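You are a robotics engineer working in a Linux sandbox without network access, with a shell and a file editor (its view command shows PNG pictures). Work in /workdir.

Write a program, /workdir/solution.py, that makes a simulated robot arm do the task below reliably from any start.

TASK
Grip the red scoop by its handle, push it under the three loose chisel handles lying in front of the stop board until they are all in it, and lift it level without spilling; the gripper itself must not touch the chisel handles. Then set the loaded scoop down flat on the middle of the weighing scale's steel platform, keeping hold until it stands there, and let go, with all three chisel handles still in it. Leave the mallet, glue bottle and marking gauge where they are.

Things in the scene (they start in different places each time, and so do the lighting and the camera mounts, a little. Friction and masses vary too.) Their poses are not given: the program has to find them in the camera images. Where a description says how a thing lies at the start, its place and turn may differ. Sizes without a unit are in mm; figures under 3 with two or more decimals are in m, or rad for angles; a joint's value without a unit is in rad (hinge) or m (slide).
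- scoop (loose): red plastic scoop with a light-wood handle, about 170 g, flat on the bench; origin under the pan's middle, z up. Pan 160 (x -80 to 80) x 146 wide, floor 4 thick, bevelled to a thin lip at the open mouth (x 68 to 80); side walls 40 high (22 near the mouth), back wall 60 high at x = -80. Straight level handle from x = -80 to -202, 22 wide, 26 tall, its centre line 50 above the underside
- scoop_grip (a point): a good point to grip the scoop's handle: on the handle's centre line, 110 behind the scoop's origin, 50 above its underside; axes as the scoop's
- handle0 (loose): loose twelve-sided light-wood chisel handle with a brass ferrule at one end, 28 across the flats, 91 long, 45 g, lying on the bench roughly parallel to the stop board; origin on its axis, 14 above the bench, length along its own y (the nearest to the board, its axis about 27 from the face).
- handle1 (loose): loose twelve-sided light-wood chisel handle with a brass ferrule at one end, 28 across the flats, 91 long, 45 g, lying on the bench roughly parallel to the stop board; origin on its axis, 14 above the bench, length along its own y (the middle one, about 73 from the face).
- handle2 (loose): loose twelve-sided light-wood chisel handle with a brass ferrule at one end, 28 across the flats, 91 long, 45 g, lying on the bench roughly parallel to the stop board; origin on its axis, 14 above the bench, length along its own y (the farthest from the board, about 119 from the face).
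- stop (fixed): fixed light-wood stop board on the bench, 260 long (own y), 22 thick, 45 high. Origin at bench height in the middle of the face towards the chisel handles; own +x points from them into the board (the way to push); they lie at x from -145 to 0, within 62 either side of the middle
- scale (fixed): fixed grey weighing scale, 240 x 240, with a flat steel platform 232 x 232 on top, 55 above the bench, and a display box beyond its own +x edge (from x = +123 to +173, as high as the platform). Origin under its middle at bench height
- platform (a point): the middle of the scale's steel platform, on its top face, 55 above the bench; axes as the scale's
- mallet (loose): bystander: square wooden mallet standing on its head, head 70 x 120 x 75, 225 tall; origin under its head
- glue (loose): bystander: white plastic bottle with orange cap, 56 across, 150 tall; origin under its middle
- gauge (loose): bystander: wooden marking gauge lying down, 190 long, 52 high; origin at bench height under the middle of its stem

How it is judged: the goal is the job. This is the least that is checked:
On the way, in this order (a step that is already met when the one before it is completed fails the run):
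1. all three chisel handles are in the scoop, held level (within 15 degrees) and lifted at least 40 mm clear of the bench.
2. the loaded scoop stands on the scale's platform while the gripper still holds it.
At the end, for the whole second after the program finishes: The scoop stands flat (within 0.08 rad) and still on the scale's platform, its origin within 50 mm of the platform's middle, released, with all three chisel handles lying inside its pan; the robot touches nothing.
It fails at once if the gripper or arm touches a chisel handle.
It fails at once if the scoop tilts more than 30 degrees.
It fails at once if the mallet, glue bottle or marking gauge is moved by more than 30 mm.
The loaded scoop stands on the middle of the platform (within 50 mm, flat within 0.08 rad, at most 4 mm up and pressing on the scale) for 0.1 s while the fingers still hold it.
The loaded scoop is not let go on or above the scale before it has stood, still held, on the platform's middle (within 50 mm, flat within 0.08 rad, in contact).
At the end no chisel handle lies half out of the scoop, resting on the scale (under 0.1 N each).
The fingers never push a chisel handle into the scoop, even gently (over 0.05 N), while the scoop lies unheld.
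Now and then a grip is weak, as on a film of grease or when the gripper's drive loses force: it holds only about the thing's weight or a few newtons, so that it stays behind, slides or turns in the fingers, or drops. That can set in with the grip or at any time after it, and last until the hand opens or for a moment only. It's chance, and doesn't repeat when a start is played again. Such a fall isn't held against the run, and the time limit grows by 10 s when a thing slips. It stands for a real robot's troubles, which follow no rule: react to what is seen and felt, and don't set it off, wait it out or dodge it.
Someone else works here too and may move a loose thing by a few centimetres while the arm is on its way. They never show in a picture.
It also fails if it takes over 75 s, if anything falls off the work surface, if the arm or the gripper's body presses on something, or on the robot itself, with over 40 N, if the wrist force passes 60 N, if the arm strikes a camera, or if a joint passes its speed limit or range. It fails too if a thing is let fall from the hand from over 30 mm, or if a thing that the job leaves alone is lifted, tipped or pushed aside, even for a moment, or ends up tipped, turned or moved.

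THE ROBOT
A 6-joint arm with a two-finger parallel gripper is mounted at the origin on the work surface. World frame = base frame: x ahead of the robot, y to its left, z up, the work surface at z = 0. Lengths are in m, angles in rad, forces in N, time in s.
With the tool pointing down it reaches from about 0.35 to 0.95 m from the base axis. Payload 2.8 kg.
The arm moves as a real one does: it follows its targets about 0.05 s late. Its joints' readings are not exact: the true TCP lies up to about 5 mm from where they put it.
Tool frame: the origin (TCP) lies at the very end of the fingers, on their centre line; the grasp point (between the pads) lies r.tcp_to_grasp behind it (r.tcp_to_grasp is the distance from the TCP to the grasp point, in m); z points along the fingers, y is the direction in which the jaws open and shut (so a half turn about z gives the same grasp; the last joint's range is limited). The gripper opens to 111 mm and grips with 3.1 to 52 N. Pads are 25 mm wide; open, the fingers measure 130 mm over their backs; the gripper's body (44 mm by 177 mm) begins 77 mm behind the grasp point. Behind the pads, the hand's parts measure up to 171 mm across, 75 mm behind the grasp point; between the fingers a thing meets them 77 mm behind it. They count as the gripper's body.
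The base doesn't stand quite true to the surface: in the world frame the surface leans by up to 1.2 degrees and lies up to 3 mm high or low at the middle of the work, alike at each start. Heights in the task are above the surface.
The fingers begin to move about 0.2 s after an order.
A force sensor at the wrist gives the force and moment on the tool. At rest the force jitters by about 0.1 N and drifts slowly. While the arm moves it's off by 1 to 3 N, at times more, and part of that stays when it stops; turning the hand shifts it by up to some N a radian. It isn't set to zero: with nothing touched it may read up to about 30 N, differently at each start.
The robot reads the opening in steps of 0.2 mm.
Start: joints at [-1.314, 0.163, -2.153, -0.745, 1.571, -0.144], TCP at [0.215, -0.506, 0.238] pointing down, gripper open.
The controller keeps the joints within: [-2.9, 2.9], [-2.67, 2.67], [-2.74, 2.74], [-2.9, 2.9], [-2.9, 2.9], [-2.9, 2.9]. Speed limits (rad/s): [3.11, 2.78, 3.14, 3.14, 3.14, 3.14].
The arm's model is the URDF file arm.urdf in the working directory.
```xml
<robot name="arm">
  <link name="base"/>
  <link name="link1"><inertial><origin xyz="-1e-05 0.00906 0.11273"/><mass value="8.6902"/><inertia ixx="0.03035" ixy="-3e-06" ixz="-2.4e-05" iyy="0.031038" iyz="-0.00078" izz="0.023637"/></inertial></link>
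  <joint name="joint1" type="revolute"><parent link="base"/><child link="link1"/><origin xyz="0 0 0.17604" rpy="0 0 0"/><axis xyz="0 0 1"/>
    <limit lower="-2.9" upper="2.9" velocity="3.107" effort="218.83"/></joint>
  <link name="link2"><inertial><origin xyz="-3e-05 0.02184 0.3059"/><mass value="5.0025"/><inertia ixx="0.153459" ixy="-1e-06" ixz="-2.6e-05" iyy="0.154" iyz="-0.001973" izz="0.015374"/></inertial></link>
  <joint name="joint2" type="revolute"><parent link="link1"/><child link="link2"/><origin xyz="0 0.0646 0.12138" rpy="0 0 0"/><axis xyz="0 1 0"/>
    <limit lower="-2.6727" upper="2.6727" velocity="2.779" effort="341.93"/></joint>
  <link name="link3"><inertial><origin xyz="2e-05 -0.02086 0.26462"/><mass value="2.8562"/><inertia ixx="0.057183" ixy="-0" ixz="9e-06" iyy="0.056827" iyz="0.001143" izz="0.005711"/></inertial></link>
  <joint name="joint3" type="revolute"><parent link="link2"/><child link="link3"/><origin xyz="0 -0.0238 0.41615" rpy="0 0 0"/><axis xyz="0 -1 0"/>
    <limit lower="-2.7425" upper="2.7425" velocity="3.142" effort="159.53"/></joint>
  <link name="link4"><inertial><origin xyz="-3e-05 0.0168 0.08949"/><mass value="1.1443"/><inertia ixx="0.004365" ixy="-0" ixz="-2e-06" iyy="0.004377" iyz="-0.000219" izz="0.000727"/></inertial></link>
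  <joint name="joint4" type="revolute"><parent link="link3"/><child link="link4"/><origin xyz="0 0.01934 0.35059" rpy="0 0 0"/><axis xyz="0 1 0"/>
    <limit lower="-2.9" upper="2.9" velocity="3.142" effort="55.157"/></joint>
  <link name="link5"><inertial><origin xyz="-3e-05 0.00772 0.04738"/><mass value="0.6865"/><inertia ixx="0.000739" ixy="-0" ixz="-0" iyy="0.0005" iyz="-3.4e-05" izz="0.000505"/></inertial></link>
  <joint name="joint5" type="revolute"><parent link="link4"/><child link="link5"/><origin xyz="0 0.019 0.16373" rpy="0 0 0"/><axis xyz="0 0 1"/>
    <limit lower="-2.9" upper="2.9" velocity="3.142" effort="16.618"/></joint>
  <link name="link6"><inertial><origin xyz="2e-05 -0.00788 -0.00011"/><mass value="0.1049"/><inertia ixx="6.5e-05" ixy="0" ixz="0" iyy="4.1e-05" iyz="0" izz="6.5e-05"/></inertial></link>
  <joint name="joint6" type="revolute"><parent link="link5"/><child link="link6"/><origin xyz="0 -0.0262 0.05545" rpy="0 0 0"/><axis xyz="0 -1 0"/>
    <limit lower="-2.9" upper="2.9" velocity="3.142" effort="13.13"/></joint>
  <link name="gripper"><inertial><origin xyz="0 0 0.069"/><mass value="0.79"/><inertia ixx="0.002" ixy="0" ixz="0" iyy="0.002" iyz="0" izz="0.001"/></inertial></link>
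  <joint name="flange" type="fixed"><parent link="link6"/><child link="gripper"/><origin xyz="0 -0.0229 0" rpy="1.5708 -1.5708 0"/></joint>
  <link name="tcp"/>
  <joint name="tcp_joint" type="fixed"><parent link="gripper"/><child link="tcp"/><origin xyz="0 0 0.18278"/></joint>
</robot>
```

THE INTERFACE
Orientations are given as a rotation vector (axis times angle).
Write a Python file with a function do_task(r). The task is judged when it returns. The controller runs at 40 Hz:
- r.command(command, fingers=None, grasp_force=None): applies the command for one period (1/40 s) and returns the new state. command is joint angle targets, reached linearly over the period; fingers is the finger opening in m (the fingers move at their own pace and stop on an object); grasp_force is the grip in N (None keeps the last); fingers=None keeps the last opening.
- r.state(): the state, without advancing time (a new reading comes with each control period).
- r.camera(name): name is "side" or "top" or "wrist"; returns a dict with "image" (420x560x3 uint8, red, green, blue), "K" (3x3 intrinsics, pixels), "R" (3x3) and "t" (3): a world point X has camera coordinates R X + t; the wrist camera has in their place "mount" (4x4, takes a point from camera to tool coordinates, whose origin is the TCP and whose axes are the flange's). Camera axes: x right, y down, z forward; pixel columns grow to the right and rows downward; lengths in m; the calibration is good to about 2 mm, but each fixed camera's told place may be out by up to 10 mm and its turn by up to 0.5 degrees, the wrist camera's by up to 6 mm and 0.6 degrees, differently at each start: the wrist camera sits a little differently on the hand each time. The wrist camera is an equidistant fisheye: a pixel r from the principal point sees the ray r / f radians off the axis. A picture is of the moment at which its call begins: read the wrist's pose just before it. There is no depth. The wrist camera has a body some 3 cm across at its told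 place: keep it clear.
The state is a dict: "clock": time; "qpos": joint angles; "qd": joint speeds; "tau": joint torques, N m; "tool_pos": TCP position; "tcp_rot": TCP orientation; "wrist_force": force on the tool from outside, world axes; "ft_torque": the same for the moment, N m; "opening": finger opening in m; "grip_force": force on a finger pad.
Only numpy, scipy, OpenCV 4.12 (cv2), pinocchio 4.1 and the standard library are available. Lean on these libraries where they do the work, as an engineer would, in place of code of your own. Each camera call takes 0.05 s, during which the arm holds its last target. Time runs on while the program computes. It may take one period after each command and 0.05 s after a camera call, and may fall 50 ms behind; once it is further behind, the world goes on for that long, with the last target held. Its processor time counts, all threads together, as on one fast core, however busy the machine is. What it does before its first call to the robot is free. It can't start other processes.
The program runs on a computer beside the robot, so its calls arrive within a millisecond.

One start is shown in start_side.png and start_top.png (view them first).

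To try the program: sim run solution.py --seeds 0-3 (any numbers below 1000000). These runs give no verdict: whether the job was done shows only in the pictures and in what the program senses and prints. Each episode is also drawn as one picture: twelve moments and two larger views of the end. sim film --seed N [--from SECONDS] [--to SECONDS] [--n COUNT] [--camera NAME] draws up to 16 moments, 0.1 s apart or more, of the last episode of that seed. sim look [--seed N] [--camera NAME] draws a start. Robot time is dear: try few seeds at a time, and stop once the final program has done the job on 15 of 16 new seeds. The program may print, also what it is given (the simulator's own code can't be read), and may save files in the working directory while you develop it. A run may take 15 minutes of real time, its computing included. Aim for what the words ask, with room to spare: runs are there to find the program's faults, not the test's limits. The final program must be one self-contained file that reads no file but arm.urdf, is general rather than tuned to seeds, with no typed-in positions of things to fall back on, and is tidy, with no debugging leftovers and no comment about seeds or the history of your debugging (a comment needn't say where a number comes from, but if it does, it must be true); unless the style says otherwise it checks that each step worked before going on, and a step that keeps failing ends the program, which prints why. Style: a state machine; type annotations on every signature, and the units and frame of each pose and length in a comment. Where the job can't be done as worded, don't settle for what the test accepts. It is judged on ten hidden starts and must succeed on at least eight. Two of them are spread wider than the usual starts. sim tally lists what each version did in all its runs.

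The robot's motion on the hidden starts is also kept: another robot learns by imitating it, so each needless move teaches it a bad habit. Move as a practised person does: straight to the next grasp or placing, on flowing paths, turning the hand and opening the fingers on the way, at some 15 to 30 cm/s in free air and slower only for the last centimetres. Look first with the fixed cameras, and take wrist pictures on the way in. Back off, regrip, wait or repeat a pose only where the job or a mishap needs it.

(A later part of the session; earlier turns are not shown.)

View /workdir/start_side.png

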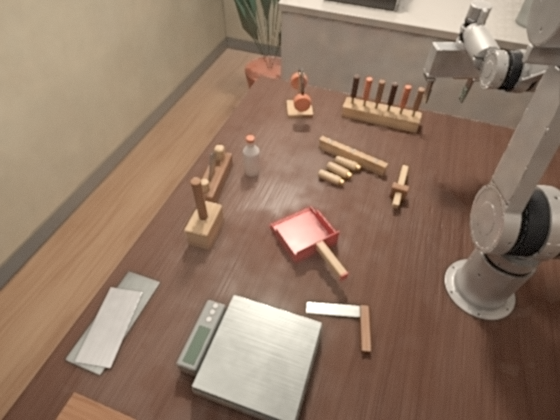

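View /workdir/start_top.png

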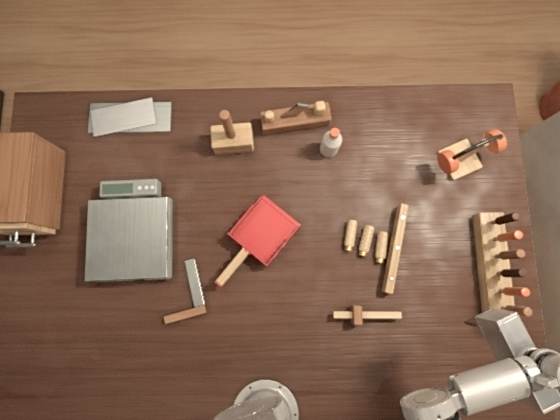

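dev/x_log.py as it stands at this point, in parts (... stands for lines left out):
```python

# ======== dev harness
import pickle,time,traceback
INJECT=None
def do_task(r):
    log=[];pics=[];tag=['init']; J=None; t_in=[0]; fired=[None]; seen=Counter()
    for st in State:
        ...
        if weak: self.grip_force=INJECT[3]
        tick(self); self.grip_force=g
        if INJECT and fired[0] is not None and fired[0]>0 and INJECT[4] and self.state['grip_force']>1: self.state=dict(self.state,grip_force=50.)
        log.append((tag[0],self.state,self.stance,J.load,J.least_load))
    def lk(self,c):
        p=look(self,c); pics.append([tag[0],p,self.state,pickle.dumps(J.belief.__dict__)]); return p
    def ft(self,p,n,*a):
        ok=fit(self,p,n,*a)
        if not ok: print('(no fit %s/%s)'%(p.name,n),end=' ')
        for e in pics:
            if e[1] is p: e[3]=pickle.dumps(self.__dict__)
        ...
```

```bash
cd /workdir; python - <<'E'
import sys; sys.path.insert(0,'dev')
from ed import edit
edit('d_task',
(('        side = max((1, -1)','        best_slack = -np.inf\n        for choice'),'''        choices = product((PUSH_PITCH, 0.08, 0.12, 0.16, 0.2), (False, True), 0.08 * np.arange(-3, 4))
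        last_resorts = product((0.2,), (True,), (0.16, -0.16, 0.24, -0.24, 0.32, -0.32, 0.4, -0.4), (False, True))
'''),
(('        tipped = 0.1 + travel_time(pitch','        self.trail = [arm.stance]\n        self.move(arm.time_left - 0.3)'),'''        tipped = 0.1 + travel_time(pitch - SEATING_PITCH, 0.8, 0.3)  # s
        carried = self.stance_for(planar(*flatten(scoop)) @ pose((-LIP_X, 0, CARRY_HEIGHT), (0, CARRY_PITCH, 0)) @ pose((LIP_X, 0, 0)))
        strokes = [Stroke(0.004 * backward, 0.0, 0.2),  # frees the lip from the board
                   Stroke(tipping - tipping[0], 0.1, tipped - 0.1),
                   Stroke(0.025 * backward, tipped - 0.22, 0.35),
                   Stroke(change(z=(carried - arm.goal - tipping[-1] + tipping[0])[Z]), 0.2, 0.9),
                   Stroke(change(), tipped + 0.13, 0.35)]  # time for the load to roll
        sidesteps = [Stroke(np.r_[step * scoop[:2, 1], 0, 0, 0, 0], 0.0, tipped) for step in (0, 0.012, -0.012, 0.024, -0.024, 0.036, -0.036)]
        self.set_off(self.planner(pushing=True).clearest(arm.goal, [[*strokes, sidestep] for sidestep in sidesteps]))
'''),
)
edit('c_robot',
('''    def route(self''','''    def clearest(self, start: Array, options: Sequence[list[Stroke]]) -> list[Stroke]:
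        """The first option (strokes from time 0) that keeps the margins, or the gaps at the start stance; else the best."""
        wanted, slacks = np.minimum(self.gaps(start[None]) - 0.001, self.margins), []
        for strokes in options:
            slacks.append((self.gaps(stances_along(start, strokes, 16)) - wanted).min())
            if slacks[-1] >= 0:
                break
        return options[np.argmax(slacks)]

    def route(self'''),
('''            times = np.linspace(0, max(stroke.end for stroke in strokes), 36)
            stances = start + sum(stroke.at(times) for stroke in strokes)
''','''            stances = stances_along(start, strokes, 36)
'''),
('''def path_length(''','''def stances_along(start: Array, strokes: Sequence[Stroke], count: int) -> Array:
    """The stances reached from `start` at `count` evenly spaced moments of some strokes that begin at time 0."""
    times = np.linspace(0, max(stroke.end for stroke in strokes), count)
    return start + sum(stroke.at(times) for stroke in strokes)


def path_length('''))
s=open('dev/x_log.py').read()
s=s.replace("        log.append((tag[0]","        if J.belief.holding and len(log)%4==0 and GAPS: gp.append((J.belief.__dict__.copy()|{'mean':J.belief.mean.copy(),'placed':set(J.belief.placed)},self.stance_of(self.tool,0),tag[0]))\n        log.append((tag[0]")
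s=s.replace("INJECT=None","INJECT=None\nGAPS=True; gp=[]")
s=s.replace("        keep=(","""        G=J.planner(True).gaps(np.array([g[1] for g in gp]))[:,:6] if gp else None
        if gp: print('min bystander gap %.0f in %s; lean %.0f; way'%(G.min()*1e3,gp[G.min(1).argmin()][2],np.degrees(np.arcsin(J.arm.tool_to_stance[0,2]))),J.lip_way[[0,-1]].round(2).tolist())
        keep=(""")
s=s.replace("if not ok: print","if not ok and n in('scoop','stop','scale'): print")
open('dev/x_log.py','w').write(s)
E
bash dev/build.sh; OMP_NUM_THREADS=1 python dev/t3.py "[4,7,24,28,33,0]"; sim run exp.py --seeds 1,4,24,26 2>&1 | tail -40
```

```text
4 3 [0.85 0.92 0.71 0.11 0.21] r 0.51 yaw -0.5 0.0  lean 25 push p0.20-0.04 skew0.08 sl0 | T2.0 rise80 sw0 by13 oth14 room40 | T3.0 rise0 sw49 by32 oth11 room172 | t 0.8 0.1 0.1
7 3 [0.81 0.88 0.69 0.16 0.34] r 0.59 yaw -0.2 0.0  lean 25 push p0.20-0.20 skew0.16 sl19 | T2.2 rise54 sw50 by29 oth16 room36 | T3.4 rise0 sw0 by27 oth11 room164 | t 0.9 0.1 0.0
24 3 [0.64 0.88 0.61 0.1  0.32] r 0.44 yaw -0.9 0.2  lean 25 push p0.20-0.20 skew0.32 sl-6 | T1.5 rise54 sw0 by13 oth16 room-5 | T2.8 rise0 sw0 by-3 oth11 room177 | t 2.0 0.0 0.0
28 3 [0.69 0.47 0.67 0.07 0.27] r 0.54 yaw -1.0 0.2  lean 25 push p0.20-0.20 skew0.40 sl0 | T2.0 rise56 sw0 by33 oth22 room99 | T3.9 rise0 sw119 by19 oth11 room82 | t 1.1 0.0 0.2
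33 3 [0.67 0.91 0.64 0.1  0.23] r 0.61 yaw -0.6 0.1  lean 25 push p0.20-0.20 skew0.16 sl5 | T2.3 rise54 sw50 by27 oth19 room57 | T3.7 rise1 sw0 by20 oth12 room139 | t 0.8 0.1 0.0 s:scoop
0 3 [0.77 0.92 0.63 0.16 0.15] r 0.55 yaw -0.7 0.2  lean 25 push p0.08-0.04 skew0.16 sl1 | T1.8 rise32 sw80 by15 oth13 room51 | T3.4 rise0 sw0 by48 oth11 room143 | t 0.8 0.2 0.0
seed 1: ran (16.1 s, 0.53 s of it while the program computed)
  peaks (forces smoothed over 0.04 s; joint_speed as a share of its limit): {'wrist_N': 6.87, 'joint_speed': 0.36}
  printed:
    survey@0.0 (no fit side/scoop) reach@0.0 grip@4.0 take_stock@4.7 [n=0 front=-0.080 held=[ 1.  -0.9  4.3]] line_up@4.7 <lip [-147.9    0.3   -2.1]> push@6.2 <lip [ 3.2  0.4 -3.7]> lift@8.9 [n=3 front=0.010 held=[-0.3 -1.3  5.2]] carry@10.1 (no fit wrist/scale) set_down@12.4 <on [ 0.4 -0.4 54.7]> [n=3 front=0.008 held=[-0.2 -1.   2.9]] release@13.6 [n=3 front=0.010 held=[-0.3 -1.1  1.7]] DONE
    /workdir/data/e_1799220917493966775.pkl bench [ 0.0011 -0.0055 -0.0004]
    min bystander gap 19 in lift; lean 25; way [[-0.15, 0.0, 0.0, 0.04], [-0.0, 0.0, 0.0, 0.04]]
seed 4: ran (28.42 s, 1.64 s of it while the program computed)
  peaks (forces smoothed over 0.04 s; joint_speed as a share of its limit): {'wrist_N': 10.77, 'joint_speed': 0.58}
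  printed:
    survey@0.0 reach@0.0 grip@4.1 take_stock@4.7 [n=0 front=-0.080 held=[-0.2 -0.8 -0.3]] line_up@4.7 5.7 s: the scoop slipped in LINE_UP: its weight came off the hand
    recover@5.7 grip@7.4 take_stock@8.0 [n=0 front=-0.080 held=[-0.2 -0.4  0.1]] line_up@8.0 8.7 s: the scoop slipped in LINE_UP: the fingers lost their grip
    recover@8.7 grip@10.2 take_stock@10.8 [n=0 front=-0.080 held=[ 0.2  0.4 -1.4]] line_up@10.8 11.8 s: the scoop slipped in LINE_UP: its weight came off the hand
    recover@11.8 grip@13.2 take_stock@13.8 [n=0 front=-0.080 held=[0.4 0.2 1. ]] line_up@13.8 14.8 s: the scoop slipped in LINE_UP: its weight came off the hand
    recover@14.8 grip@16.3 take_stock@16.9 [n=0 front=-0.080 held=[-0.2  0.   1.4]] line_up@16.9 <lip [-154.6    2.9   -0. ]> push@18.3 <lip [ 1.5  7.  -1.5]> lift@20.9 [n=3 front=0.012 held=[-0.4 -0.5 16.1]] carry@22.1 set_down@24.8 <on [ 1.1  0.3 57. ]> [n=3 front=0.008 held=[-0.6  1.1 14.2]] release@25.9 [n=3 front=0.008 held=[-0.5  1.1 15.3]] DONE
    /workdir/data/e_1799220959617527832.pkl bench [-0.0004 -0.0095  0.0016]
    min bystander gap 4 in line_up; lean 25; way [[-0.15, 0.0, 0.08, 0.2], [-0.0, 0.01, 0.0, 0.04]]
seed 24: ran (4.68 s, 1.01 s of it while the program computed)
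  peaks (forces smoothed over 0.04 s; joint_speed as a share of its limit): {'wrist_N': 3.66, 'joint_speed': 0.49}; upsets: ['scoop was moved 35 mm at 2.7 s']
  printed:
    survey@0.0 reach@0.0 Stopped: the hand's path leaves the arm's reach
    /workdir/data/e_1799220887962703353.pkl bench [ 0.0015 -0.0034  0.0029]
seed 26: ran (23.64 s, 0.72 s of it while the program computed)
  peaks (forces smoothed over 0.04 s; joint_speed as a share of its limit): {'wrist_N': 17.5, 'joint_speed': 0.48}
  printed:
    survey@0.0 reach@0.0 (no fit wrist/stop) grip@3.8 take_stock@4.4 [n=0 front=-0.080 held=[-0.3 -1.  -3.2]] line_up@4.4 5.1 s: the scoop slipped in LINE_UP: its weight came off the hand
    recover@5.1 grip@6.5 take_stock@7.1 [n=0 front=-0.080 held=[ 0.  -0.3 -7.4]] line_up@7.1 7.6 s: the scoop slipped in LINE_UP: its weight came off the hand
    recover@7.6 grip@8.9 take_stock@9.5 [n=0 front=-0.080 held=[ 0.2 -0.2 -6.1]] line_up@9.5 10.0 s: the scoop slipped in LINE_UP: its weight came off the hand
    recover@10.0 grip@11.4 take_stock@12.0 [n=0 front=-0.080 held=[-0.8 -0.5 -0.3]] line_up@12.0 <lip [-145.7   -1.6    0.4]> push@13.6 <lip [-1.2 -1.6 -1.4]> lift@15.8 [n=3 front=0.006 held=[-0.5 -0.7 14.2]] carry@17.0 set_down@19.6 <on [ 2.3 -0.2 53.7]> [n=3 front=0.006 held=[-0.5 -1.8 -1.5]] release@21.2 [n=3 front=0.006 held=[-0.5 -1.8 -2. ]] DONE
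    /workdir/data/e_1799220972333723290.pkl bench [ 0.0011 -0.0057 -0.005 ]
    min bystander gap 37 in push; lean -5; way [[-0.15, -0.0, 0.0, 0.04], [-0.0, -0.0, 0.0, 0.04]]
seed 1 drawn, picture: /workdir/pics/film_57_1.png
seed 4 drawn, picture: /workdir/pics/film_57_4.png
seed 24 drawn, picture: /workdir/pics/film_57_24.png
seed 26 drawn, picture: /workdir/pics/film_57_26.png
4 run
```

```bash
cd /workdir; python dev/plot.py data/e_1799220959617527832.pkl; cp pics/b.png pics/c.png; python dev/plot.py data/e_1799220972333723290.pkl; python dev/show.py data/e_1799220972333723290.pkl; python - <<'E'
import sys; sys.path.insert(0,'dev')
import show,numpy as np
np.set_printoptions(precision=2,suppress=True)
log,p=show.load('data/e_1799220887962703353.pkl')
for l in log[-60::6]+log[-1:]: print(l[1]['clock'],l[1]['qpos'],l[2])
E
```

View /workdir/pics/c.png

View /workdir/pics/b.png

View /workdir/pics/a.png

```text
1.8083 [-1.11  0.12 -2.28 -0.9   1.57  0.  ] [ 0.31 -0.42  0.25 -1.11  0.35 -0.  ]
1.9583 [-1.02  0.11 -2.33 -0.97  1.56  0.07] [ 0.34 -0.39  0.25 -1.09  0.32 -0.  ]
2.1083 [-0.94  0.09 -2.37 -1.03  1.55  0.13] [ 0.37 -0.35  0.25 -1.06  0.29 -0.  ]
2.2583 [-0.84  0.09 -2.42 -1.1   1.54  0.2 ] [ 0.39 -0.31  0.25 -1.04  0.26 -0.  ]
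2.4083 [-0.75  0.08 -2.46 -1.17  1.52  0.27] [ 0.41 -0.27  0.25 -1.02  0.23 -0.  ]
2.6083 [-0.63  0.12 -2.52 -1.29  1.48  0.36] [ 0.43 -0.22  0.23 -0.99  0.18 -0.  ]
2.7583 [-0.52  0.19 -2.58 -1.44  1.45  0.44] [ 0.44 -0.18  0.22 -0.97  0.15 -0.  ]
2.9083 [-0.42  0.29 -2.63 -1.61  1.42  0.51] [ 0.45 -0.14  0.2  -0.95  0.12 -0.  ]
3.0583 [-0.32  0.41 -2.67 -1.79  1.38  0.58] [ 0.45 -0.1   0.17 -0.92  0.09 -0.  ]
3.2583 [-0.18  0.59 -2.7  -2.01  1.33  0.68] [ 0.45 -0.04  0.15 -0.89  0.05 -0.  ]
3.3833 [-0.1   0.72 -2.72 -2.16  1.29  0.74] [ 0.44 -0.02  0.13 -0.88  0.02 -0.  ]
```

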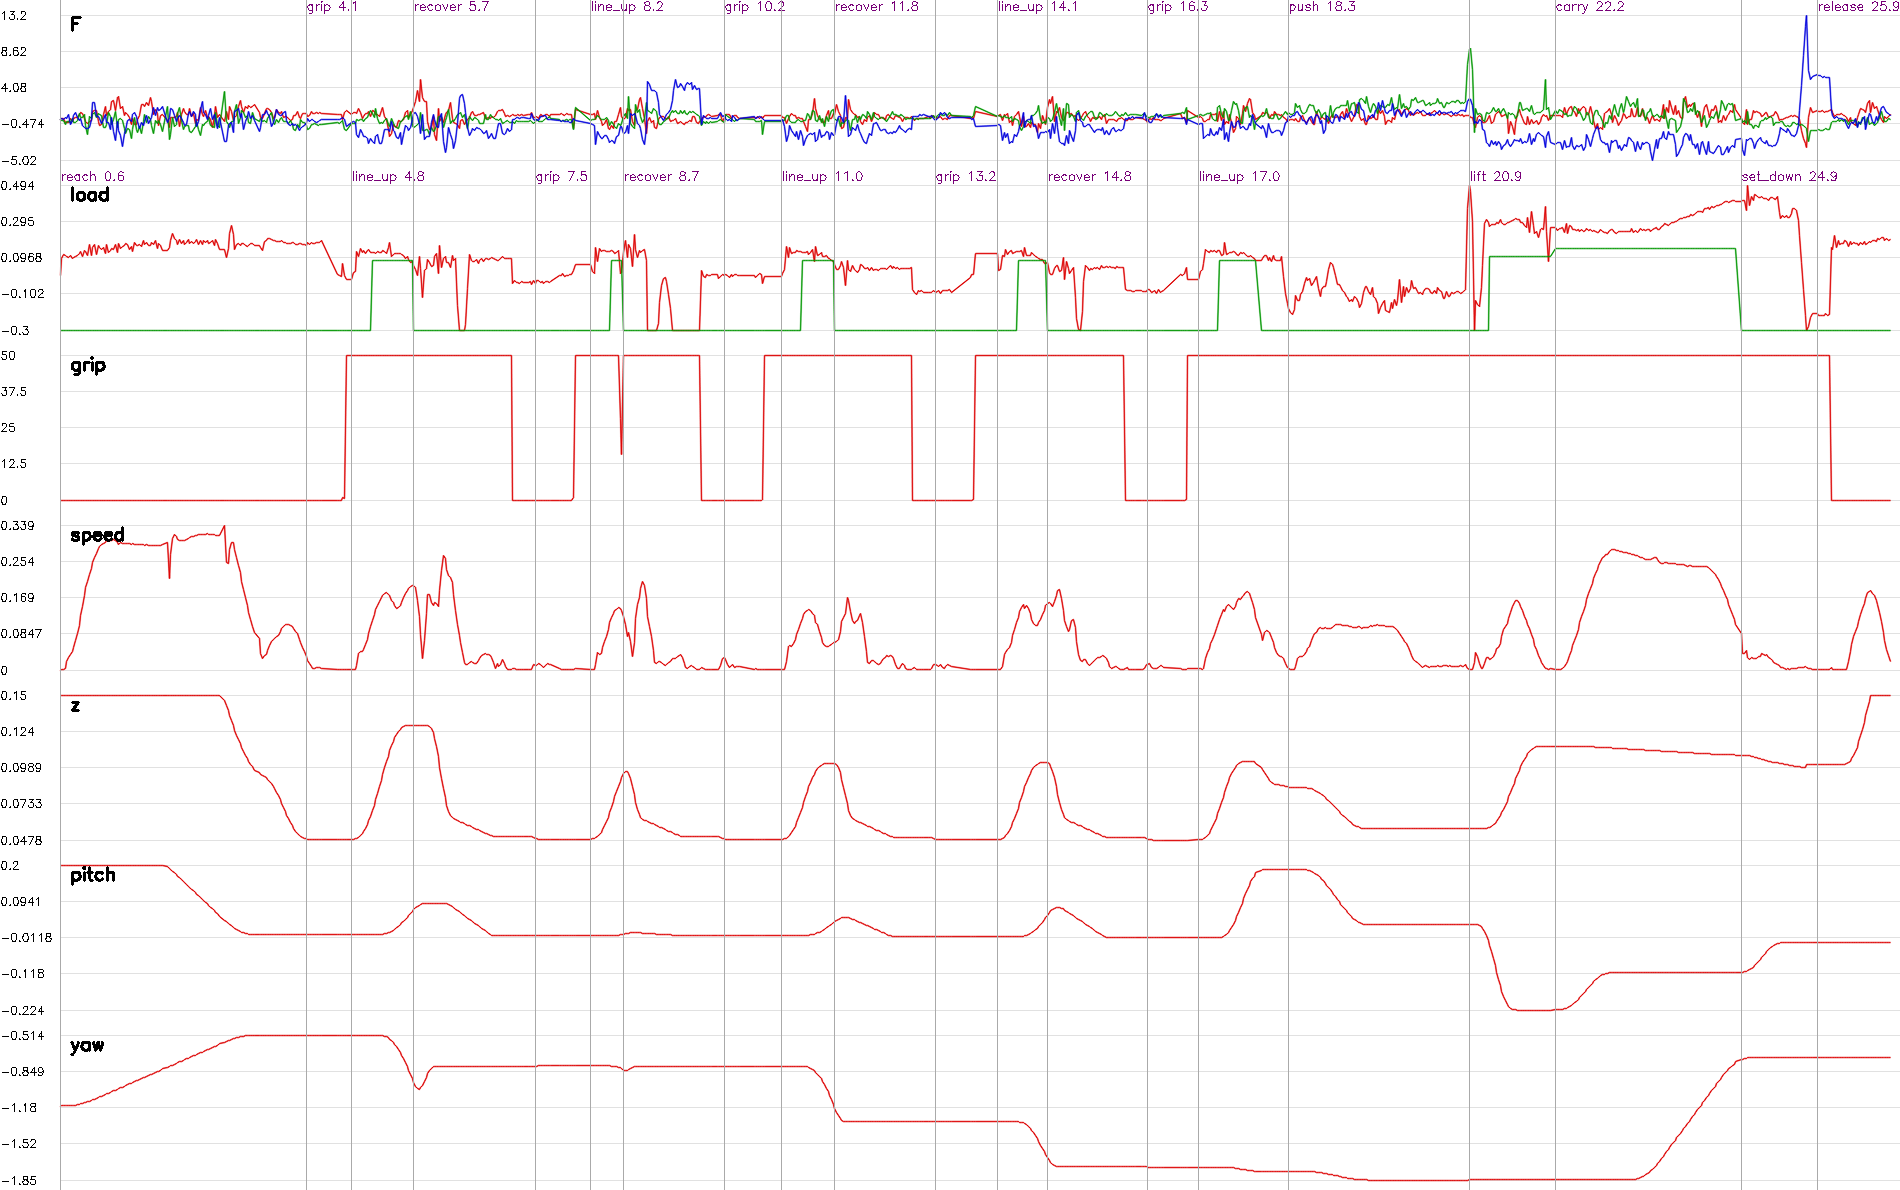

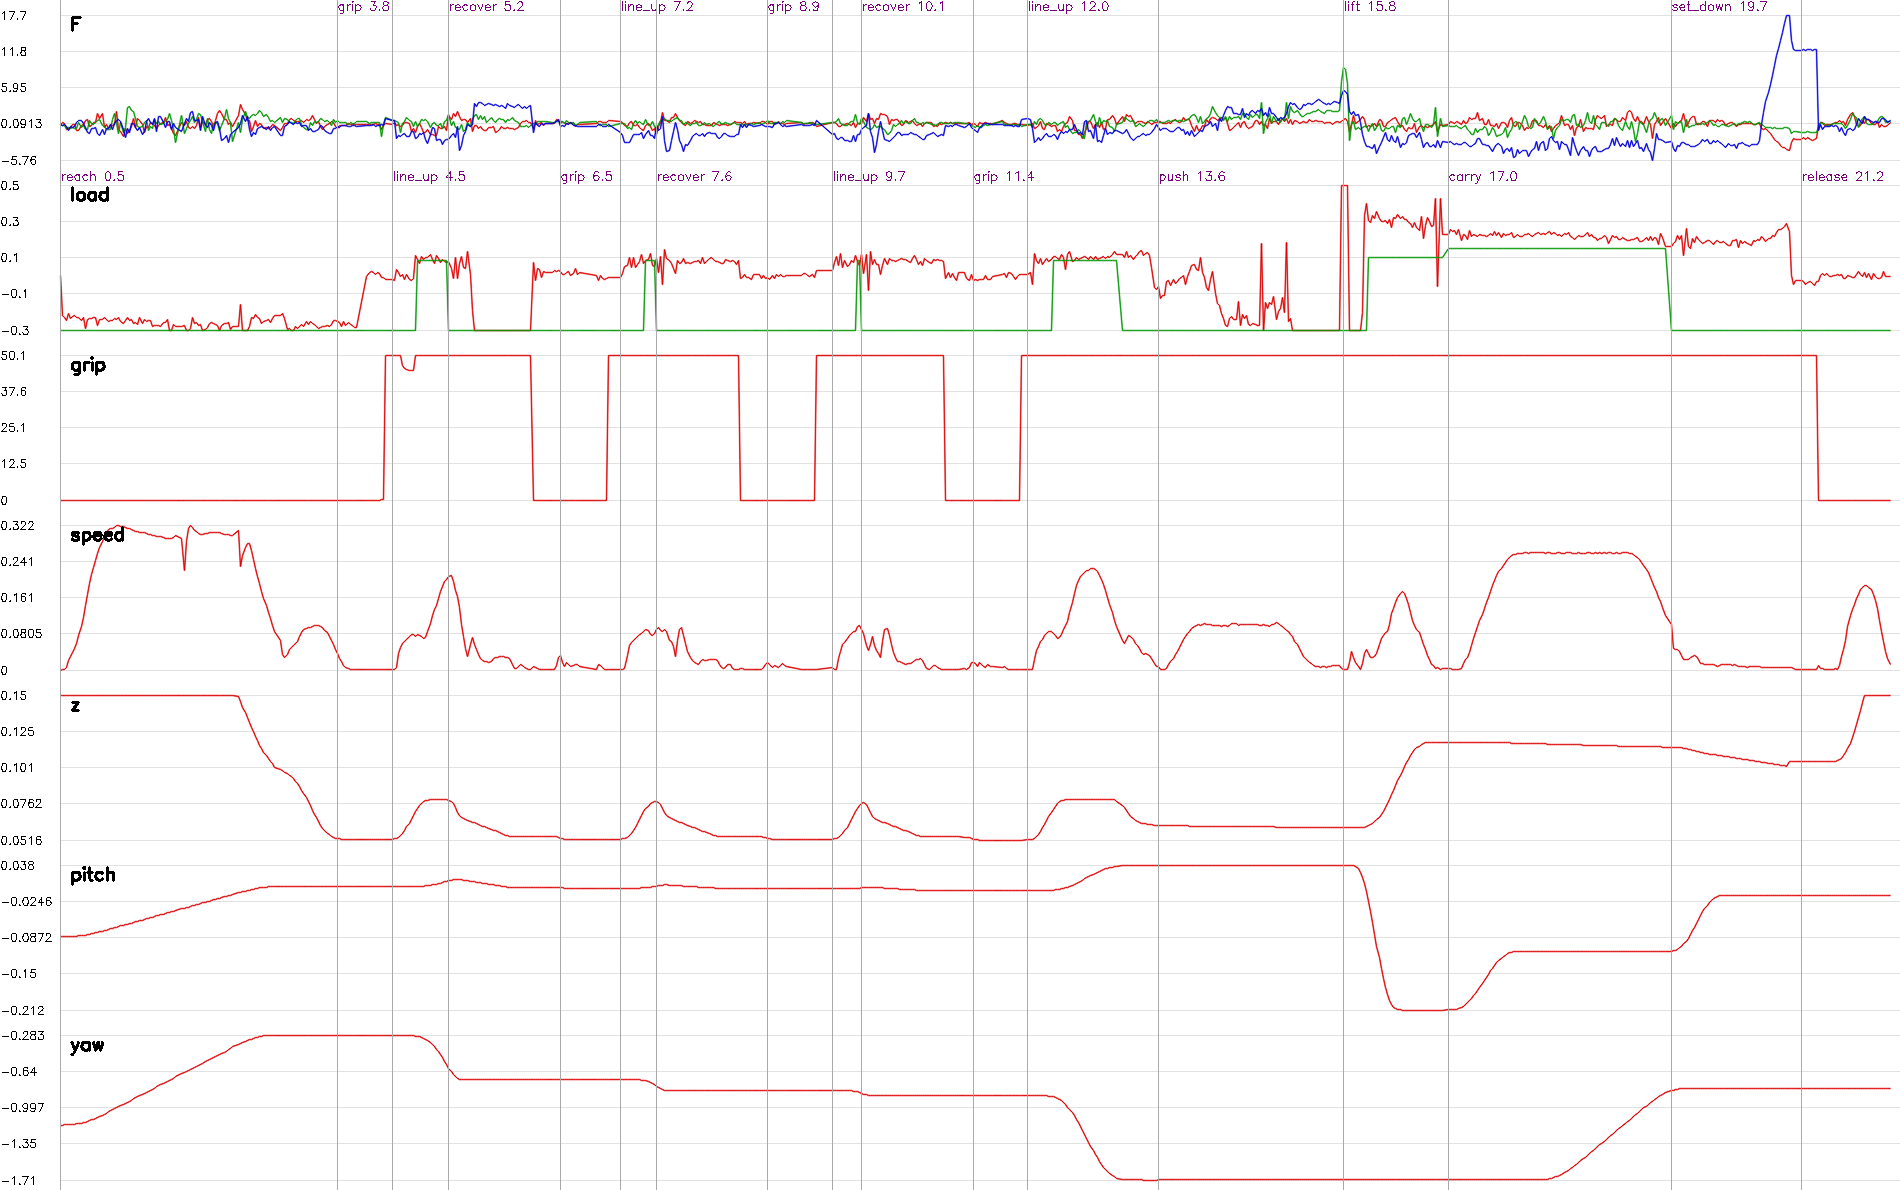

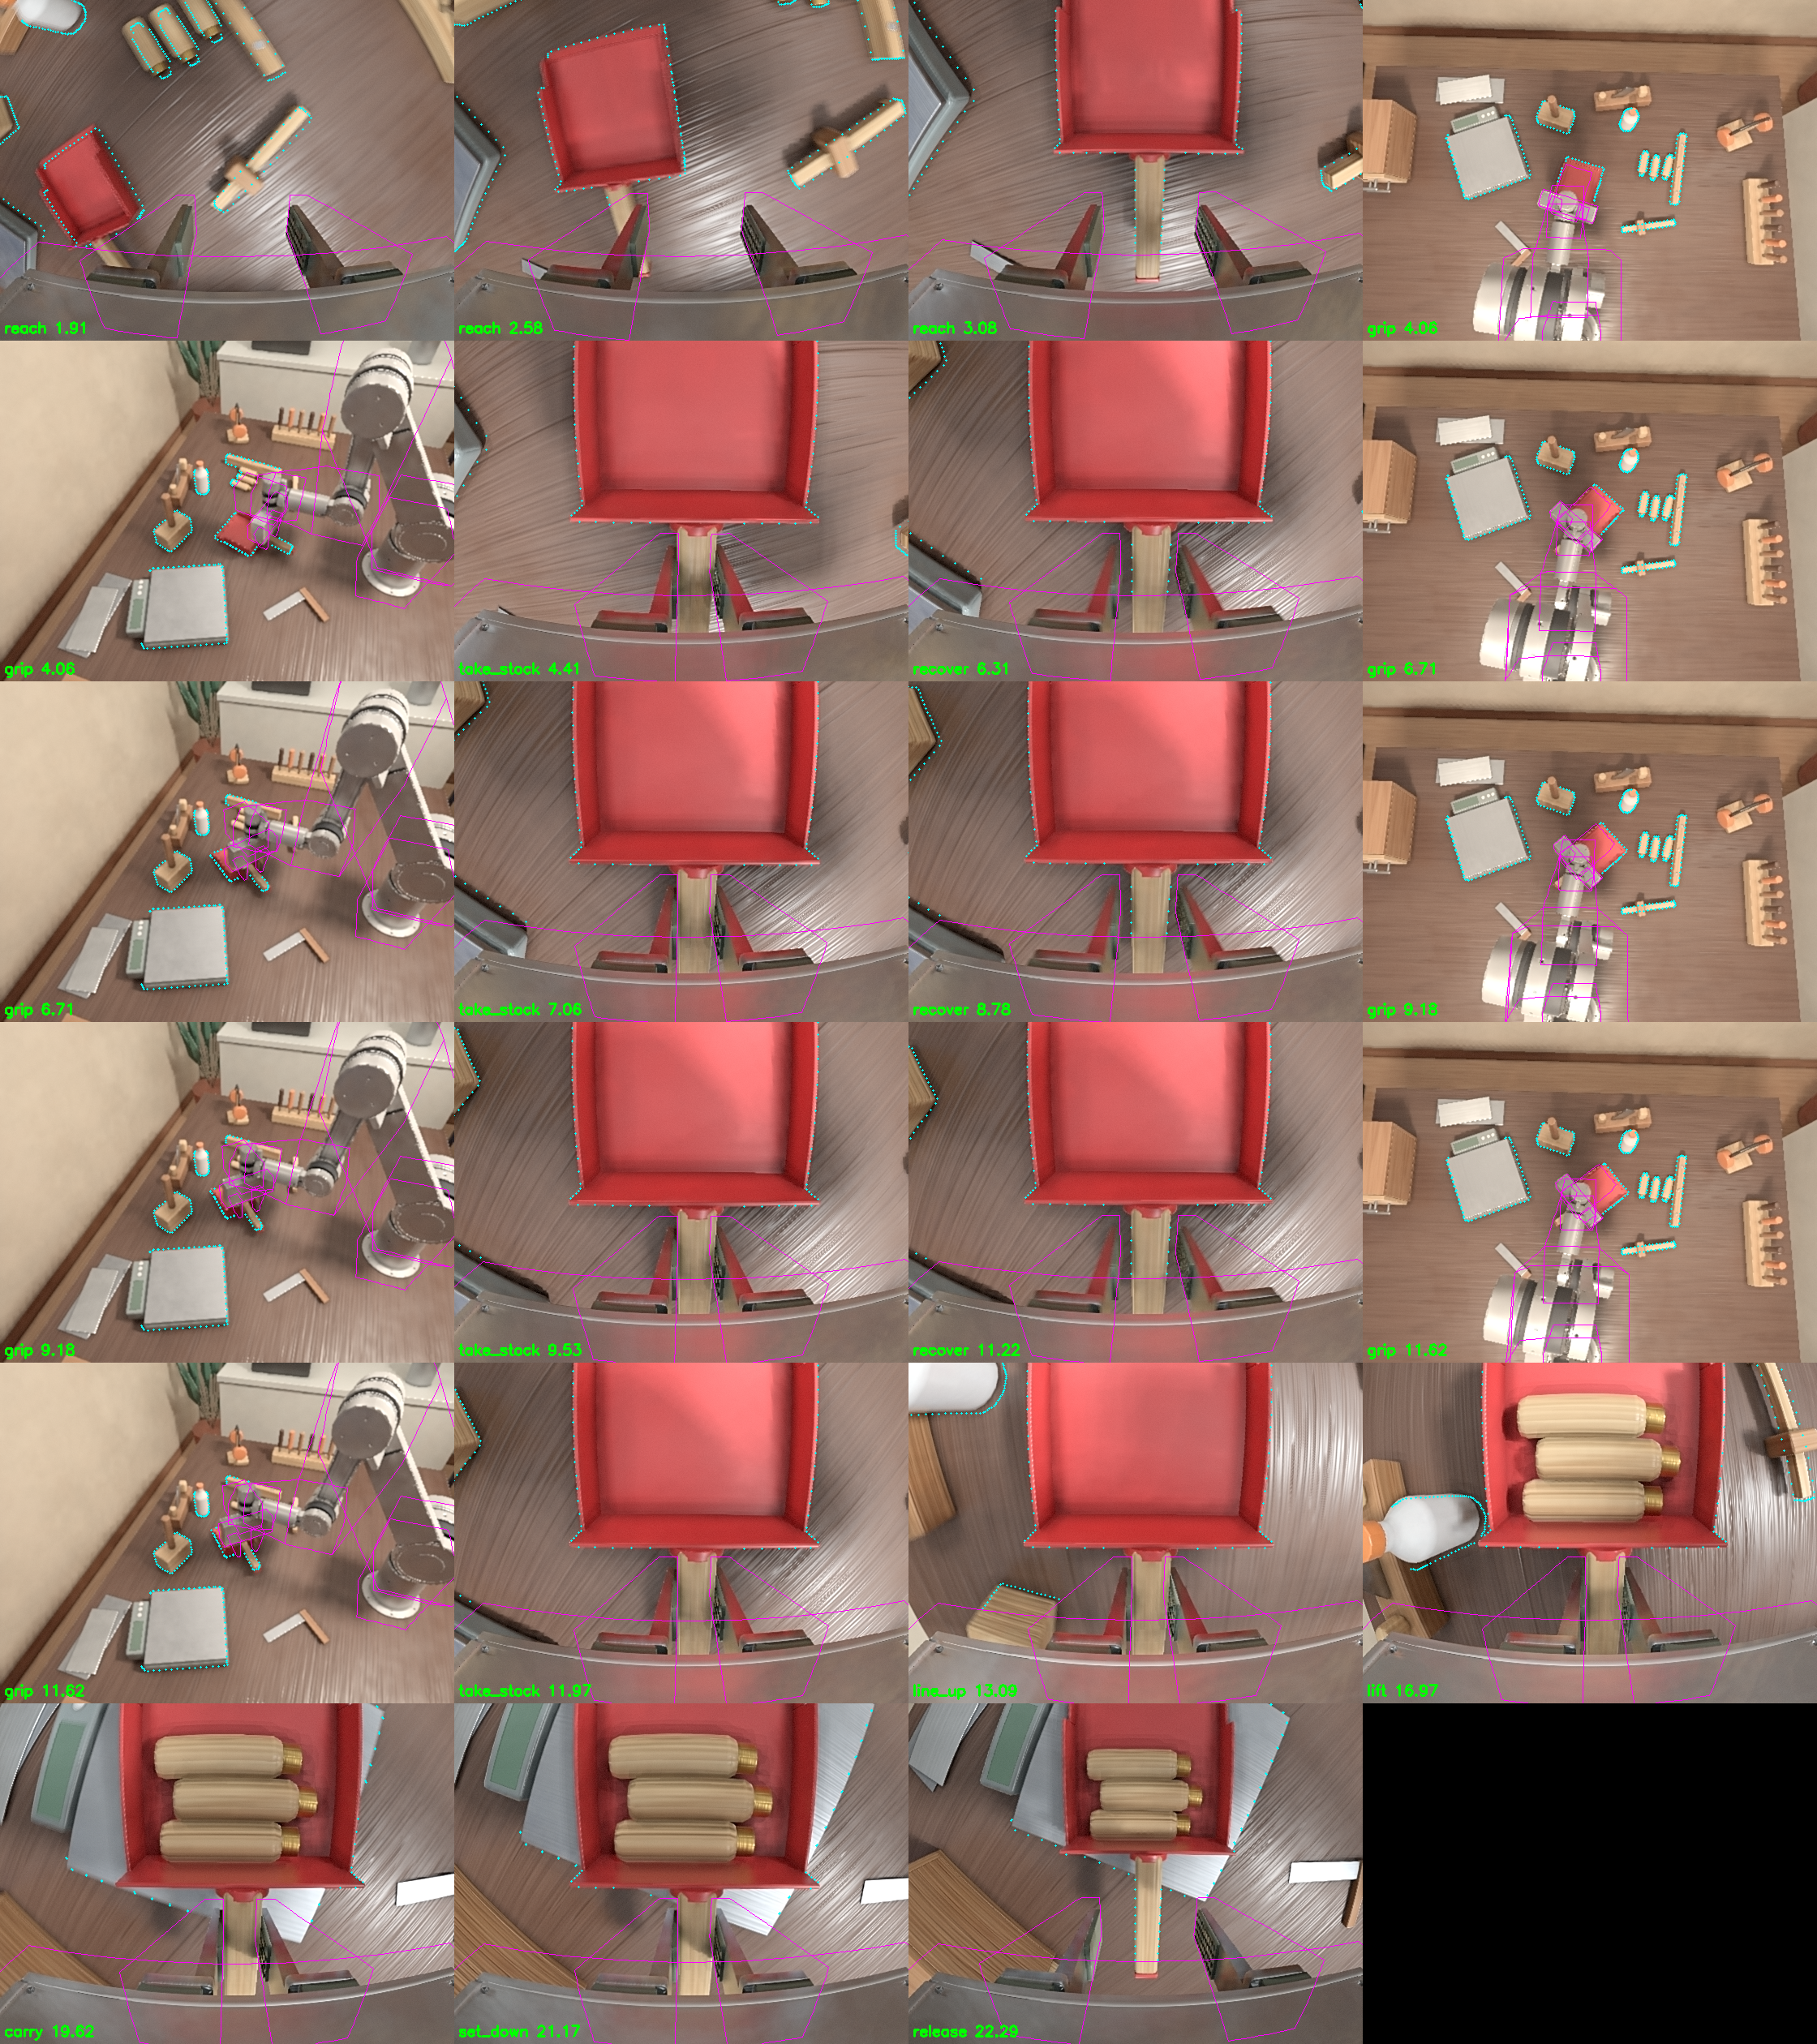

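```bash
cd /workdir; python - <<'E'
import sys; sys.path.insert(0,'dev')
from ed import edit
edit('c_robot',
('''        self.lean_hand(0.0)

''','''        self.lean = 0.0  # rad
        self.base = self.stance_of(self.tool, 0.0)  # the stance to which the strokes add

'''),
(('    def lean_hand(','    @property\n    def tool(self)'),'''    def lean_hand(self, lean: float) -> None:
        """Choose by how much (rad) the hand will lean back from the pan. It does not move: its stance is renamed."""
        stance, tool = self.stance, self.tool_of(self.stance)
        self.lean = lean
        self.base = self.base + self.stance_of(tool, stance[YAW]) - stance

    @property
    def tool_to_stance(self) -> Pose:
        """Tool to the frame that a stance describes: at the grasp point, with the held scoop's axes."""
        return pose(rotvec=(0, -self.lean, 0)) @ self.upright

    @property
    def intended_hold(self) -> Pose:
        """Scoop to tool, when it is held as intended."""
        return inv(self.tool_to_stance) @ pose(np.negative(GRIP_POINT))

'''),
('''        self.lean = 0.0  # rad
''','''        self.lean = 0.0  # rad
        self.upright = pose(rotvec=(np.pi, 0, 0)) @ pose((0, 0, robot.tcp_to_grasp))  # tool to stance frame, without lean
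'''),
('''        self.moment = 0.0  # N m about the jaws' axis, mouth down positive, less the hand's own; not zeroed
        self.moment_per_kg = 1.0  # N m that 1 kg in the middle of the pan adds at this instant
''','''        self.moment = 0.0  # N m about the jaws' axis, mouth down positive, less the hand's own; not zeroed
        self.moment_per_kg = 1.0  # N m that 1 kg in the middle of the pan adds at this instant
'''),
)
edit('d_task',
(('        self.zero_moment = 0.0','        self.firm_hold = np.zeros'),'''        self.zero_moment = 0.0  # N m, with the hand empty
        self.hanging = 0.0  # kg of load expected while the scoop should be in the air, else 0
        self.loads: deque[float] = deque([0.0], maxlen=9)  # kg, the latest readings
        self.lifts: deque[float] = deque([0.0], maxlen=9)  # N upwards on the hand, the latest readings; not zeroed
'''),
(('    @property\n    def load(self)','    def move(self'),'''    def tick(self) -> None:
        """Command one period, and note the load: the mass in the middle of the pan that would give the moment felt.

        The sensor's zero wanders as the hand turns, so only changes of the load are trusted.
        """
        self.arm.tick()
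        self.loads.append((self.arm.moment - self.zero_moment) / self.arm.moment_per_kg)
        self.lifts.append(self.arm.force[Z])

'''),
('''            self.arm.tick()
            if self.belief.holding''','''            self.tick()
            if self.belief.holding'''),
('''                break
            self.arm.tick()''','''                break
            self.tick()'''),
(('    def watch_grip(','    def pressed('),'''    def watch_grip(self) -> None:
        """Raise Slipped if the fingers give way, or if the hanging scoop suddenly gets lighter."""
        if self.arm.state["opening"] < EMPTY_OPENING or self.arm.state["grip_force"] < GRIP_FORCE / 2:
            raise Slipped("the fingers lost their grip")
        if self.hanging and np.median(self.loads) - max(self.loads[-1], self.loads[-2]) > 0.65 * self.hanging:
            raise Slipped("its weight came off the hand")

'''),
(('    def borne(self','    def creep('),'''    def borne(self, load: float, force: float) -> Callable[[float], bool]:
        """A test of whether a surface has since taken `load` (kg) off the hand, or pushes it up by `force` (N).

        The test must hold for two readings in a row; its argument scales both limits.
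        """
        lowest, highest = np.median(self.loads), np.median(self.lifts)
        return lambda share=1.0: bool(lowest - max(self.loads[-1], self.loads[-2]) > share * load
                                      or min(self.lifts[-1], self.lifts[-2]) - highest > share * force)

'''),
('''SLIP_SPREAD =''','''FULL_LOAD = 0.25  # kg, likewise with the three chisel handles at the back of the pan
EMPTY_OPENING = 0.016  # m: fingers closer than this are not round the scoop's handle
SLIP_SPREAD ='''),
('arm.state["opening"] > 0.016','arm.state["opening"] > EMPTY_OPENING'),
(('        ratings = []\n','    def grip_stance'),'''        ratings = []
        for lean in HAND_LEANS:
            self.lean_hand(lean)
            ratings.append(min(self.plan_push(), self.room_for_job(), 0.0) - 0.002 * len(ratings))
            if max(ratings) >= -0.002 * len(ratings):
                break
        self.lean_hand(HAND_LEANS[np.argmax(ratings)])
        return State.REACH

    def lean_hand(self, lean: float) -> None:
        """Choose by how much (rad) the hand will lean back from the pan."""
        self.arm.lean_hand(lean)
        self.belief.intended_hold = self.arm.intended_hold

    def room_for_job(self) -> float:
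        """The least room (m) that the arm has from here to the grip, and on through the planned push."""
        here, grip = self.arm.stance, self.grip_stance()
        push = [self.stance_at_lip(lip) for lip in self.lip_way[::13]]
        tipped = push[-1] + change(z=CARRY_HEIGHT, pitch=SEATING_PITCH - self.lip_way[-1, 3])
        way_in = here + np.linspace(0, 1, 7)[:, None] ** 2 * change(z=(grip - here)[Z]) + arc(here, grip, 7)
        return self.arm.room(np.vstack([way_in[1:], np.linspace(grip, push[0], 5), push, tipped]))

    def aim_at_grip(self, height: float) -> float:
        """Steer to `height` (m) above the grip point, standing the hand up if the arm lacks room; returns the change (m)."""
        for lean in HAND_LEANS[HAND_LEANS < self.arm.lean]:
            if self.arm.room(np.linspace(self.arm.stance, self.grip_stance(), 4)[1:]) > -0.003:
                break
            self.lean_hand(lean)
        return self.steer(self.grip_stance() + change(z=height))

'''),
('''    def grip_stance(self) -> Array:
''','''    def grip_stance(self) -> Array:
        """The stance for gripping the scoop where it lies."""
'''),
('''                self.steer(self.grip_stance() + above)
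        self.move(0.3)''','''                self.aim_at_grip(HOVER)
        self.move(0.42)'''),
('''            self.move(0.8)
''','''            self.move(0.9)
'''),
('if self.steer(self.grip_stance() + above) > 0.008:','if self.aim_at_grip(HOVER) > 0.008:'),
('''        moments = []
        for _ in range(4):
            arm.tick()
            moments.append(arm.moment)
        self.zero_moment = float(np.mean(moments))
''','''        self.zero_moment = arm.moment
        self.wait(0.1)
'''),
('belief.holding, self.least_load, self.trail = True, -np.inf, [arm.stance]','belief.holding, self.trail = True, [arm.stance]'),
(('        if not near:\n','        return State.PUSH'),'''        if arm.time_left > 1.2:
            self.move(arm.time_left - 0.45)
            self.check_hold()
            self.hanging = EMPTY_LOAD
        self.move(0.35)
        self.check_hold()
        self.steer(self.stance_at_lip(self.lip_way[0], LANDING_GAP))
        self.hanging = 0.0
        if not self.creep(-self.belief.bench()[:3, 2], LANDING_GAP + 0.007, self.borne(0.16, 8.0)):
            raise Slipped("its lip did not meet the bench")
'''),
('''        self.move(arm.time_left - 0.3)
        self.least_load = 0.75 * EMPTY_LOAD
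        self.move()
        count, front = measure_load(self.belief, self.check_hold())
''','''        self.move()
        self.hanging = FULL_LOAD
        count, front = measure_load(self.belief, self.check_hold())
'''),
('''            print(f"only {count} chisel handles are in the scoop")
''','''            print(f"only {count} chisel handles are in the scoop")
            self.hanging = 0.0
'''),
('''        self.least_load = 1.1 * EMPTY_LOAD
''','''        self.hanging = FULL_LOAD
'''),
(('        self.least_load = -np.inf\n        knocked','        if measure_load(self.belief, wrist)[0] < len(CHISELS):\n            print("a chisel handle was lost'),'''        self.hanging = 0.0
        if self.move(0.15, self.pressed(15.0), watch=False):
            print("the scoop met the platform early")
        borne = self.borne(0.3, 5.5)
        arm.add(change(z=-LANDING_GAP - 0.007), 0.01 / CREEP_SPEED + 0.1, 0.0, 0.1)
        touched = self.move(until=borne, watch=False)
        self.wait(0.1)
        rests = borne(0.4) or not touched  # a weak grip lets the hand sink past the handle without feeling much
        wrist = self.look("wrist")
        self.belief.loosen("held", 2 * np.array(SLIP_SPREAD))
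        seen = self.belief.fit(wrist, "scoop", 20, 0.5)
        standing = self.scoop_in("scale")
        placed = np.linalg.norm(standing[:2, 3]) < 0.03 and abs(standing[2, 3] - PLATFORM_HEIGHT) < 0.006
        if arm.state["opening"] < EMPTY_OPENING:
            raise Slipped("it slid out of the fingers")
        if not (seen and rests and placed and standing[2, 2] > np.cos(0.04)):
            print("the scoop does not yet stand flat on the middle of the platform")
            arm.add(change(z=0.006), 0.3)
            self.move(watch=False)
            return State.SET_DOWN
'''),
('belief.holding, belief.scoop_support, self.least_load = False, support, -np.inf','belief.holding, belief.scoop_support = False, support'),
('loaded, self.least_load = self.least_load > 0.7 * EMPTY_LOAD, -np.inf','loaded, self.hanging = self.hanging == FULL_LOAD, 0.0'),
('''        loads = []
        for _ in range(5):
            arm.tick()
            loads.append(self.load)
        if arm.state["grip_force"] < 0.8 * GRIP_FORCE or np.median(loads[-3:]) < EMPTY_LOAD:
''','''        before = np.median(self.loads)
        self.wait(5 * PERIOD)
        if arm.state["grip_force"] < 0.8 * GRIP_FORCE or before - np.median(list(self.loads)[-3:]) > FULL_LOAD / 2:
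'''),
('''        gaps = self.planner().gaps(flat).min(1)
        spot = flat[np.argmax(gaps > min(0.004, gaps.max() - 1e-6))]
''','''        planner = self.planner()
        slack = np.minimum((planner.gaps(flat) - planner.margins / 2).min(1), 0.0)
        spot = flat[np.argmax(slack)]
'''),
('''        self.steer(self.grip_stance())
''','''        self.aim_at_grip(0.0)
'''),
)
s=open('dev/x_log.py').read()
s=s.replace("J.load,J.least_load","(self.moment-J.zero_moment)/self.moment_per_kg,np.median(J.loads)-.65*J.hanging if J.hanging else -1")
open('dev/x_log.py','w').write(s)
E
grep -n "least_load\|self.load\b" src/*; bash dev/build.sh; OMP_NUM_THREADS=1 python dev/t3.py "[4,7,24,26,8,22,31,39]"; sim run exp.py --seeds 7,28,24,39 2>&1 | tail -40
```

```text
4 3 [0.85 0.92 0.71 0.11 0.21] r 0.51 yaw -0.5 0.0  lean 25 push p0.20-0.04 skew0.08 sl0 | T2.0 rise80 sw0 by13 oth14 room40 | T3.0 rise0 sw49 by32 oth11 room172 | t 0.8 0.1 0.1
7 3 [0.81 0.88 0.69 0.16 0.34] r 0.59 yaw -0.2 0.0  lean 25 push p0.20-0.20 skew0.16 sl19 | T2.2 rise54 sw50 by29 oth16 room36 | T3.4 rise0 sw0 by27 oth11 room164 | t 0.9 0.1 0.0
24 3 [0.64 0.88 0.61 0.1  0.32] r 0.44 yaw -0.9 0.2  lean 25 push p0.20-0.20 skew0.32 sl-6 | T1.5 rise54 sw0 by13 oth16 room-5 | T2.8 rise0 sw0 by-3 oth11 room177 | t 1.5 0.0 0.0
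26 3 [0.7  0.88 0.71 0.06 0.28] r 0.41 yaw -0.3 0.4  lean 5 push p0.04-0.04 skew0.00 sl23 | T1.9 rise25 sw0 by43 oth11 room10 | T3.0 rise0 sw0 by44 oth11 room141 | t 0.6 0.0 0.0
8 3 [0.68 0.41 0.7  0.13 0.27] r 0.44 yaw -0.5 0.1  lean 12 push p0.04-0.04 skew0.00 sl40 | T1.6 rise25 sw25 by75 oth13 room-5 | T2.7 rise0 sw0 by76 oth11 room25 | t 0.6 0.0 0.0 s:gauge
22 3 [0.68 0.83 0.58 0.08 0.31] r 0.52 yaw -0.3 0.2  lean 25 push p0.04-0.04 skew0.00 sl41 | T1.4 rise25 sw25 by55 oth13 room-9 | T3.0 rise2 sw0 by56 oth12 room23 | t 0.6 0.0 0.0
31 3 [0.69 0.9  0.68 0.2  0.38] r 0.43 yaw -0.3 0.2  lean 4 push p0.04-0.04 skew0.00 sl32 | T1.8 rise26 sw0 by50 oth10 room1 | T3.3 rise0 sw0 by56 oth11 room145 | t 0.6 0.0 0.0
39 3 [0.67 0.85 0.62 0.16 0.31] r 0.43 yaw -0.9 0.2  lean 4 push p0.04-0.04 skew0.00 sl7 | T2.0 rise24 sw24 by20 oth12 room2 | T3.4 rise0 sw0 by35 oth11 room159 | t 0.6 0.0 0.0 s:scoop s:mallet
    take_stock@26.3 [n=2 front=-0.022 held=[ 0.2  0.4 -0.1]] line_up@26.3 <lip [-1.47e+02 -8.15e+01 -1.00e-01]> push@28.1 <lip [  1.8 -81.1  -1.2]> lift@30.6 [n=2 front=-0.022 held=[ 0.2  0.4 -0.2]] only 2 chisel handles are in the scoop
    take_stock@31.8 [n=2 front=-0.022 held=[0.2 0.4 0. ]] line_up@31.8 <lip [-146.8  -80.9   -0.3]> push@33.6 <lip [  1.7 -80.6  -1.3]> lift@36.1 [n=2 front=-0.020 held=[ 0.2  0.4 -0.5]] only 2 chisel handles are in the scoop
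    Stopped: the step TAKE_STOCK keeps failing
    /workdir/data/e_1799221158667070385.pkl bench [ 0.0022 -0.0086 -0.0005]
    min bystander gap 23 in push; lean 25; way [[-0.15, -0.08, 0.0, 0.04], [-0.0, -0.08, 0.0, 0.04]]
seed 28: ran (17.89 s, 0.77 s of it while the program computed)
  peaks (forces smoothed over 0.04 s; joint_speed as a share of its limit): {'wrist_N': 10.59, 'joint_speed': 0.29}
  printed:
    /workdir/exp.py:427: RuntimeWarning: All-NaN slice encountered
      excess = np.nan_to_num(values - np.nanmedian(values[::3, ::3]))
    survey@0.0 reach@0.0 grip@4.5 take_stock@5.1 [n=0 front=-0.080 held=[-0.1 -1.1 -9. ]] line_up@5.1 <lip [-169.3  -24.8    0.4]> push@7.5 <lip [ -3.7 -12.5  -1.7]> lift@9.6 [n=3 front=0.052 held=[ -2.8   0.1 -11.9]] carry@11.0 (no fit wrist/scale) set_down@14.3 <on [ 1.   0.2 56.2]> [n=3 front=0.048 held=[ -2.7  -0.6 -15.1]] release@15.4 [n=3 front=0.046 held=[ -2.7  -0.6 -14.1]] DONE
    /workdir/data/e_1799221118456773779.pkl bench [ 0.0014 -0.0067 -0.005 ]
    min bystander gap 14 in push; lean 25; way [[-0.17, -0.02, 0.4, 0.2], [-0.0, -0.01, 0.04, 0.2]]
seed 24: ran (27.5 s, 2.25 s of it while the program computed)
  peaks (forces smoothed over 0.04 s; joint_speed as a share of its limit): {'wrist_N': 14.63, 'joint_speed': 0.72}; upsets: ['scoop was moved 35 mm at 2.5 s']
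  printed:
    /workdir/exp.py:427: RuntimeWarning: All-NaN slice encountered
      excess = np.nan_to_num(values - np.nanmedian(values[::3, ::3]))
    survey@0.0 reach@0.0 grip@4.2 take_stock@4.7 [n=0 front=-0.080 held=[ -0.   -1.7 -26.7]] line_up@4.7 <lip [-159.7  -25.3    1. ]> push@7.0 <lip [-36.  -11.7  -0.8]> the lip was held up short of the board
    take_stock@8.9 [n=0 front=0.008 held=[  1.5   1.6 -21.4]] line_up@8.9 10.0 s: the scoop slipped in LINE_UP: its weight came off the hand
    recover@10.0 grip@11.7 take_stock@12.3 [n=1 front=0.016 held=[-1.6 -0.1 -1.5]] line_up@12.3 <lip [-52.9 -44.8   3.6]> push@13.6 <lip [ -0.3 -41.6   2.1]> lift@15.0 [n=1 front=0.018 held=[-1.2  0.1 26. ]] only 1 chisel handles are in the scoop
    take_stock@16.4 [n=1 front=0.018 held=[-1.6 -0.1 24.3]] line_up@16.4 17.2 s: the scoop slipped in LINE_UP: its weight came off the hand
    recover@17.2 grip@18.6 take_stock@19.2 [n=1 front=0.012 held=[ 1.   0.6 -1.3]] line_up@19.2 19.9 s: the scoop slipped in LINE_UP: the fingers lost their grip
    recover@19.9 grip@21.0 take_stock@21.6 [n=1 front=0.014 held=[-0.6  0.3 -2.6]] line_up@21.6 <lip [-135.5  -37.7   -0.8]> push@22.6 <lip [  0.1 -37.5  -2.5]> lift@24.9 [n=1 front=0.014 held=[-0.5  0.4 -6.4]] only 1 chisel handles are in the scoop
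    Stopped: the step TAKE_STOCK keeps failing
    /workdir/data/e_1799221149723439015.pkl bench [ 0.002  -0.002  -0.0032]
    min bystander gap 0 in line_up; lean -13; way [[-0.14, -0.04, 0.02, 0.04], [-0.0, -0.04, 0.0, 0.04]]
seed 39: ran (16.8 s, 0.57 s of it while the program computed)
  peaks (forces smoothed over 0.04 s; joint_speed as a share of its limit): {'wrist_N': 6.24, 'joint_speed': 0.43}
  printed:
    /workdir/exp.py:427: RuntimeWarning: All-NaN slice encountered
      excess = np.nan_to_num(values - np.nanmedian(values[::3, ::3]))
    survey@0.0 (no fit side/scoop) reach@0.0 grip@3.5 take_stock@4.1 [n=0 front=-0.080 held=[ 0.2 -1.2  2.6]] line_up@4.1 <lip [-149.5    3.8   -1.5]> push@6.7 <lip [ 1.8  3.9 -3.2]> lift@9.2 [n=3 front=0.012 held=[ 0.6 -1.1 13.3]] carry@10.4 set_down@13.4 <on [ 0.  -0.3 56.9]> [n=3 front=0.008 held=[-1.4  0.5 27. ]] release@14.3 [n=3 front=0.006 held=[-1.3  0.4 27.7]] DONE
    /workdir/data/e_1799221110925535543.pkl bench [ 0.0028 -0.0087 -0.0025]
    min bystander gap 23 in line_up; lean 4; way [[-0.15, 0.0, 0.0, 0.04], [-0.0, 0.0, 0.0, 0.04]]
seed 7 drawn, picture: /workdir/pics/film_61_7.png
seed 24 drawn, picture: /workdir/pics/film_61_24.png
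seed 28 drawn, picture: /workdir/pics/film_61_28.png
seed 39 drawn, picture: /workdir/pics/film_61_39.png
4 run
```

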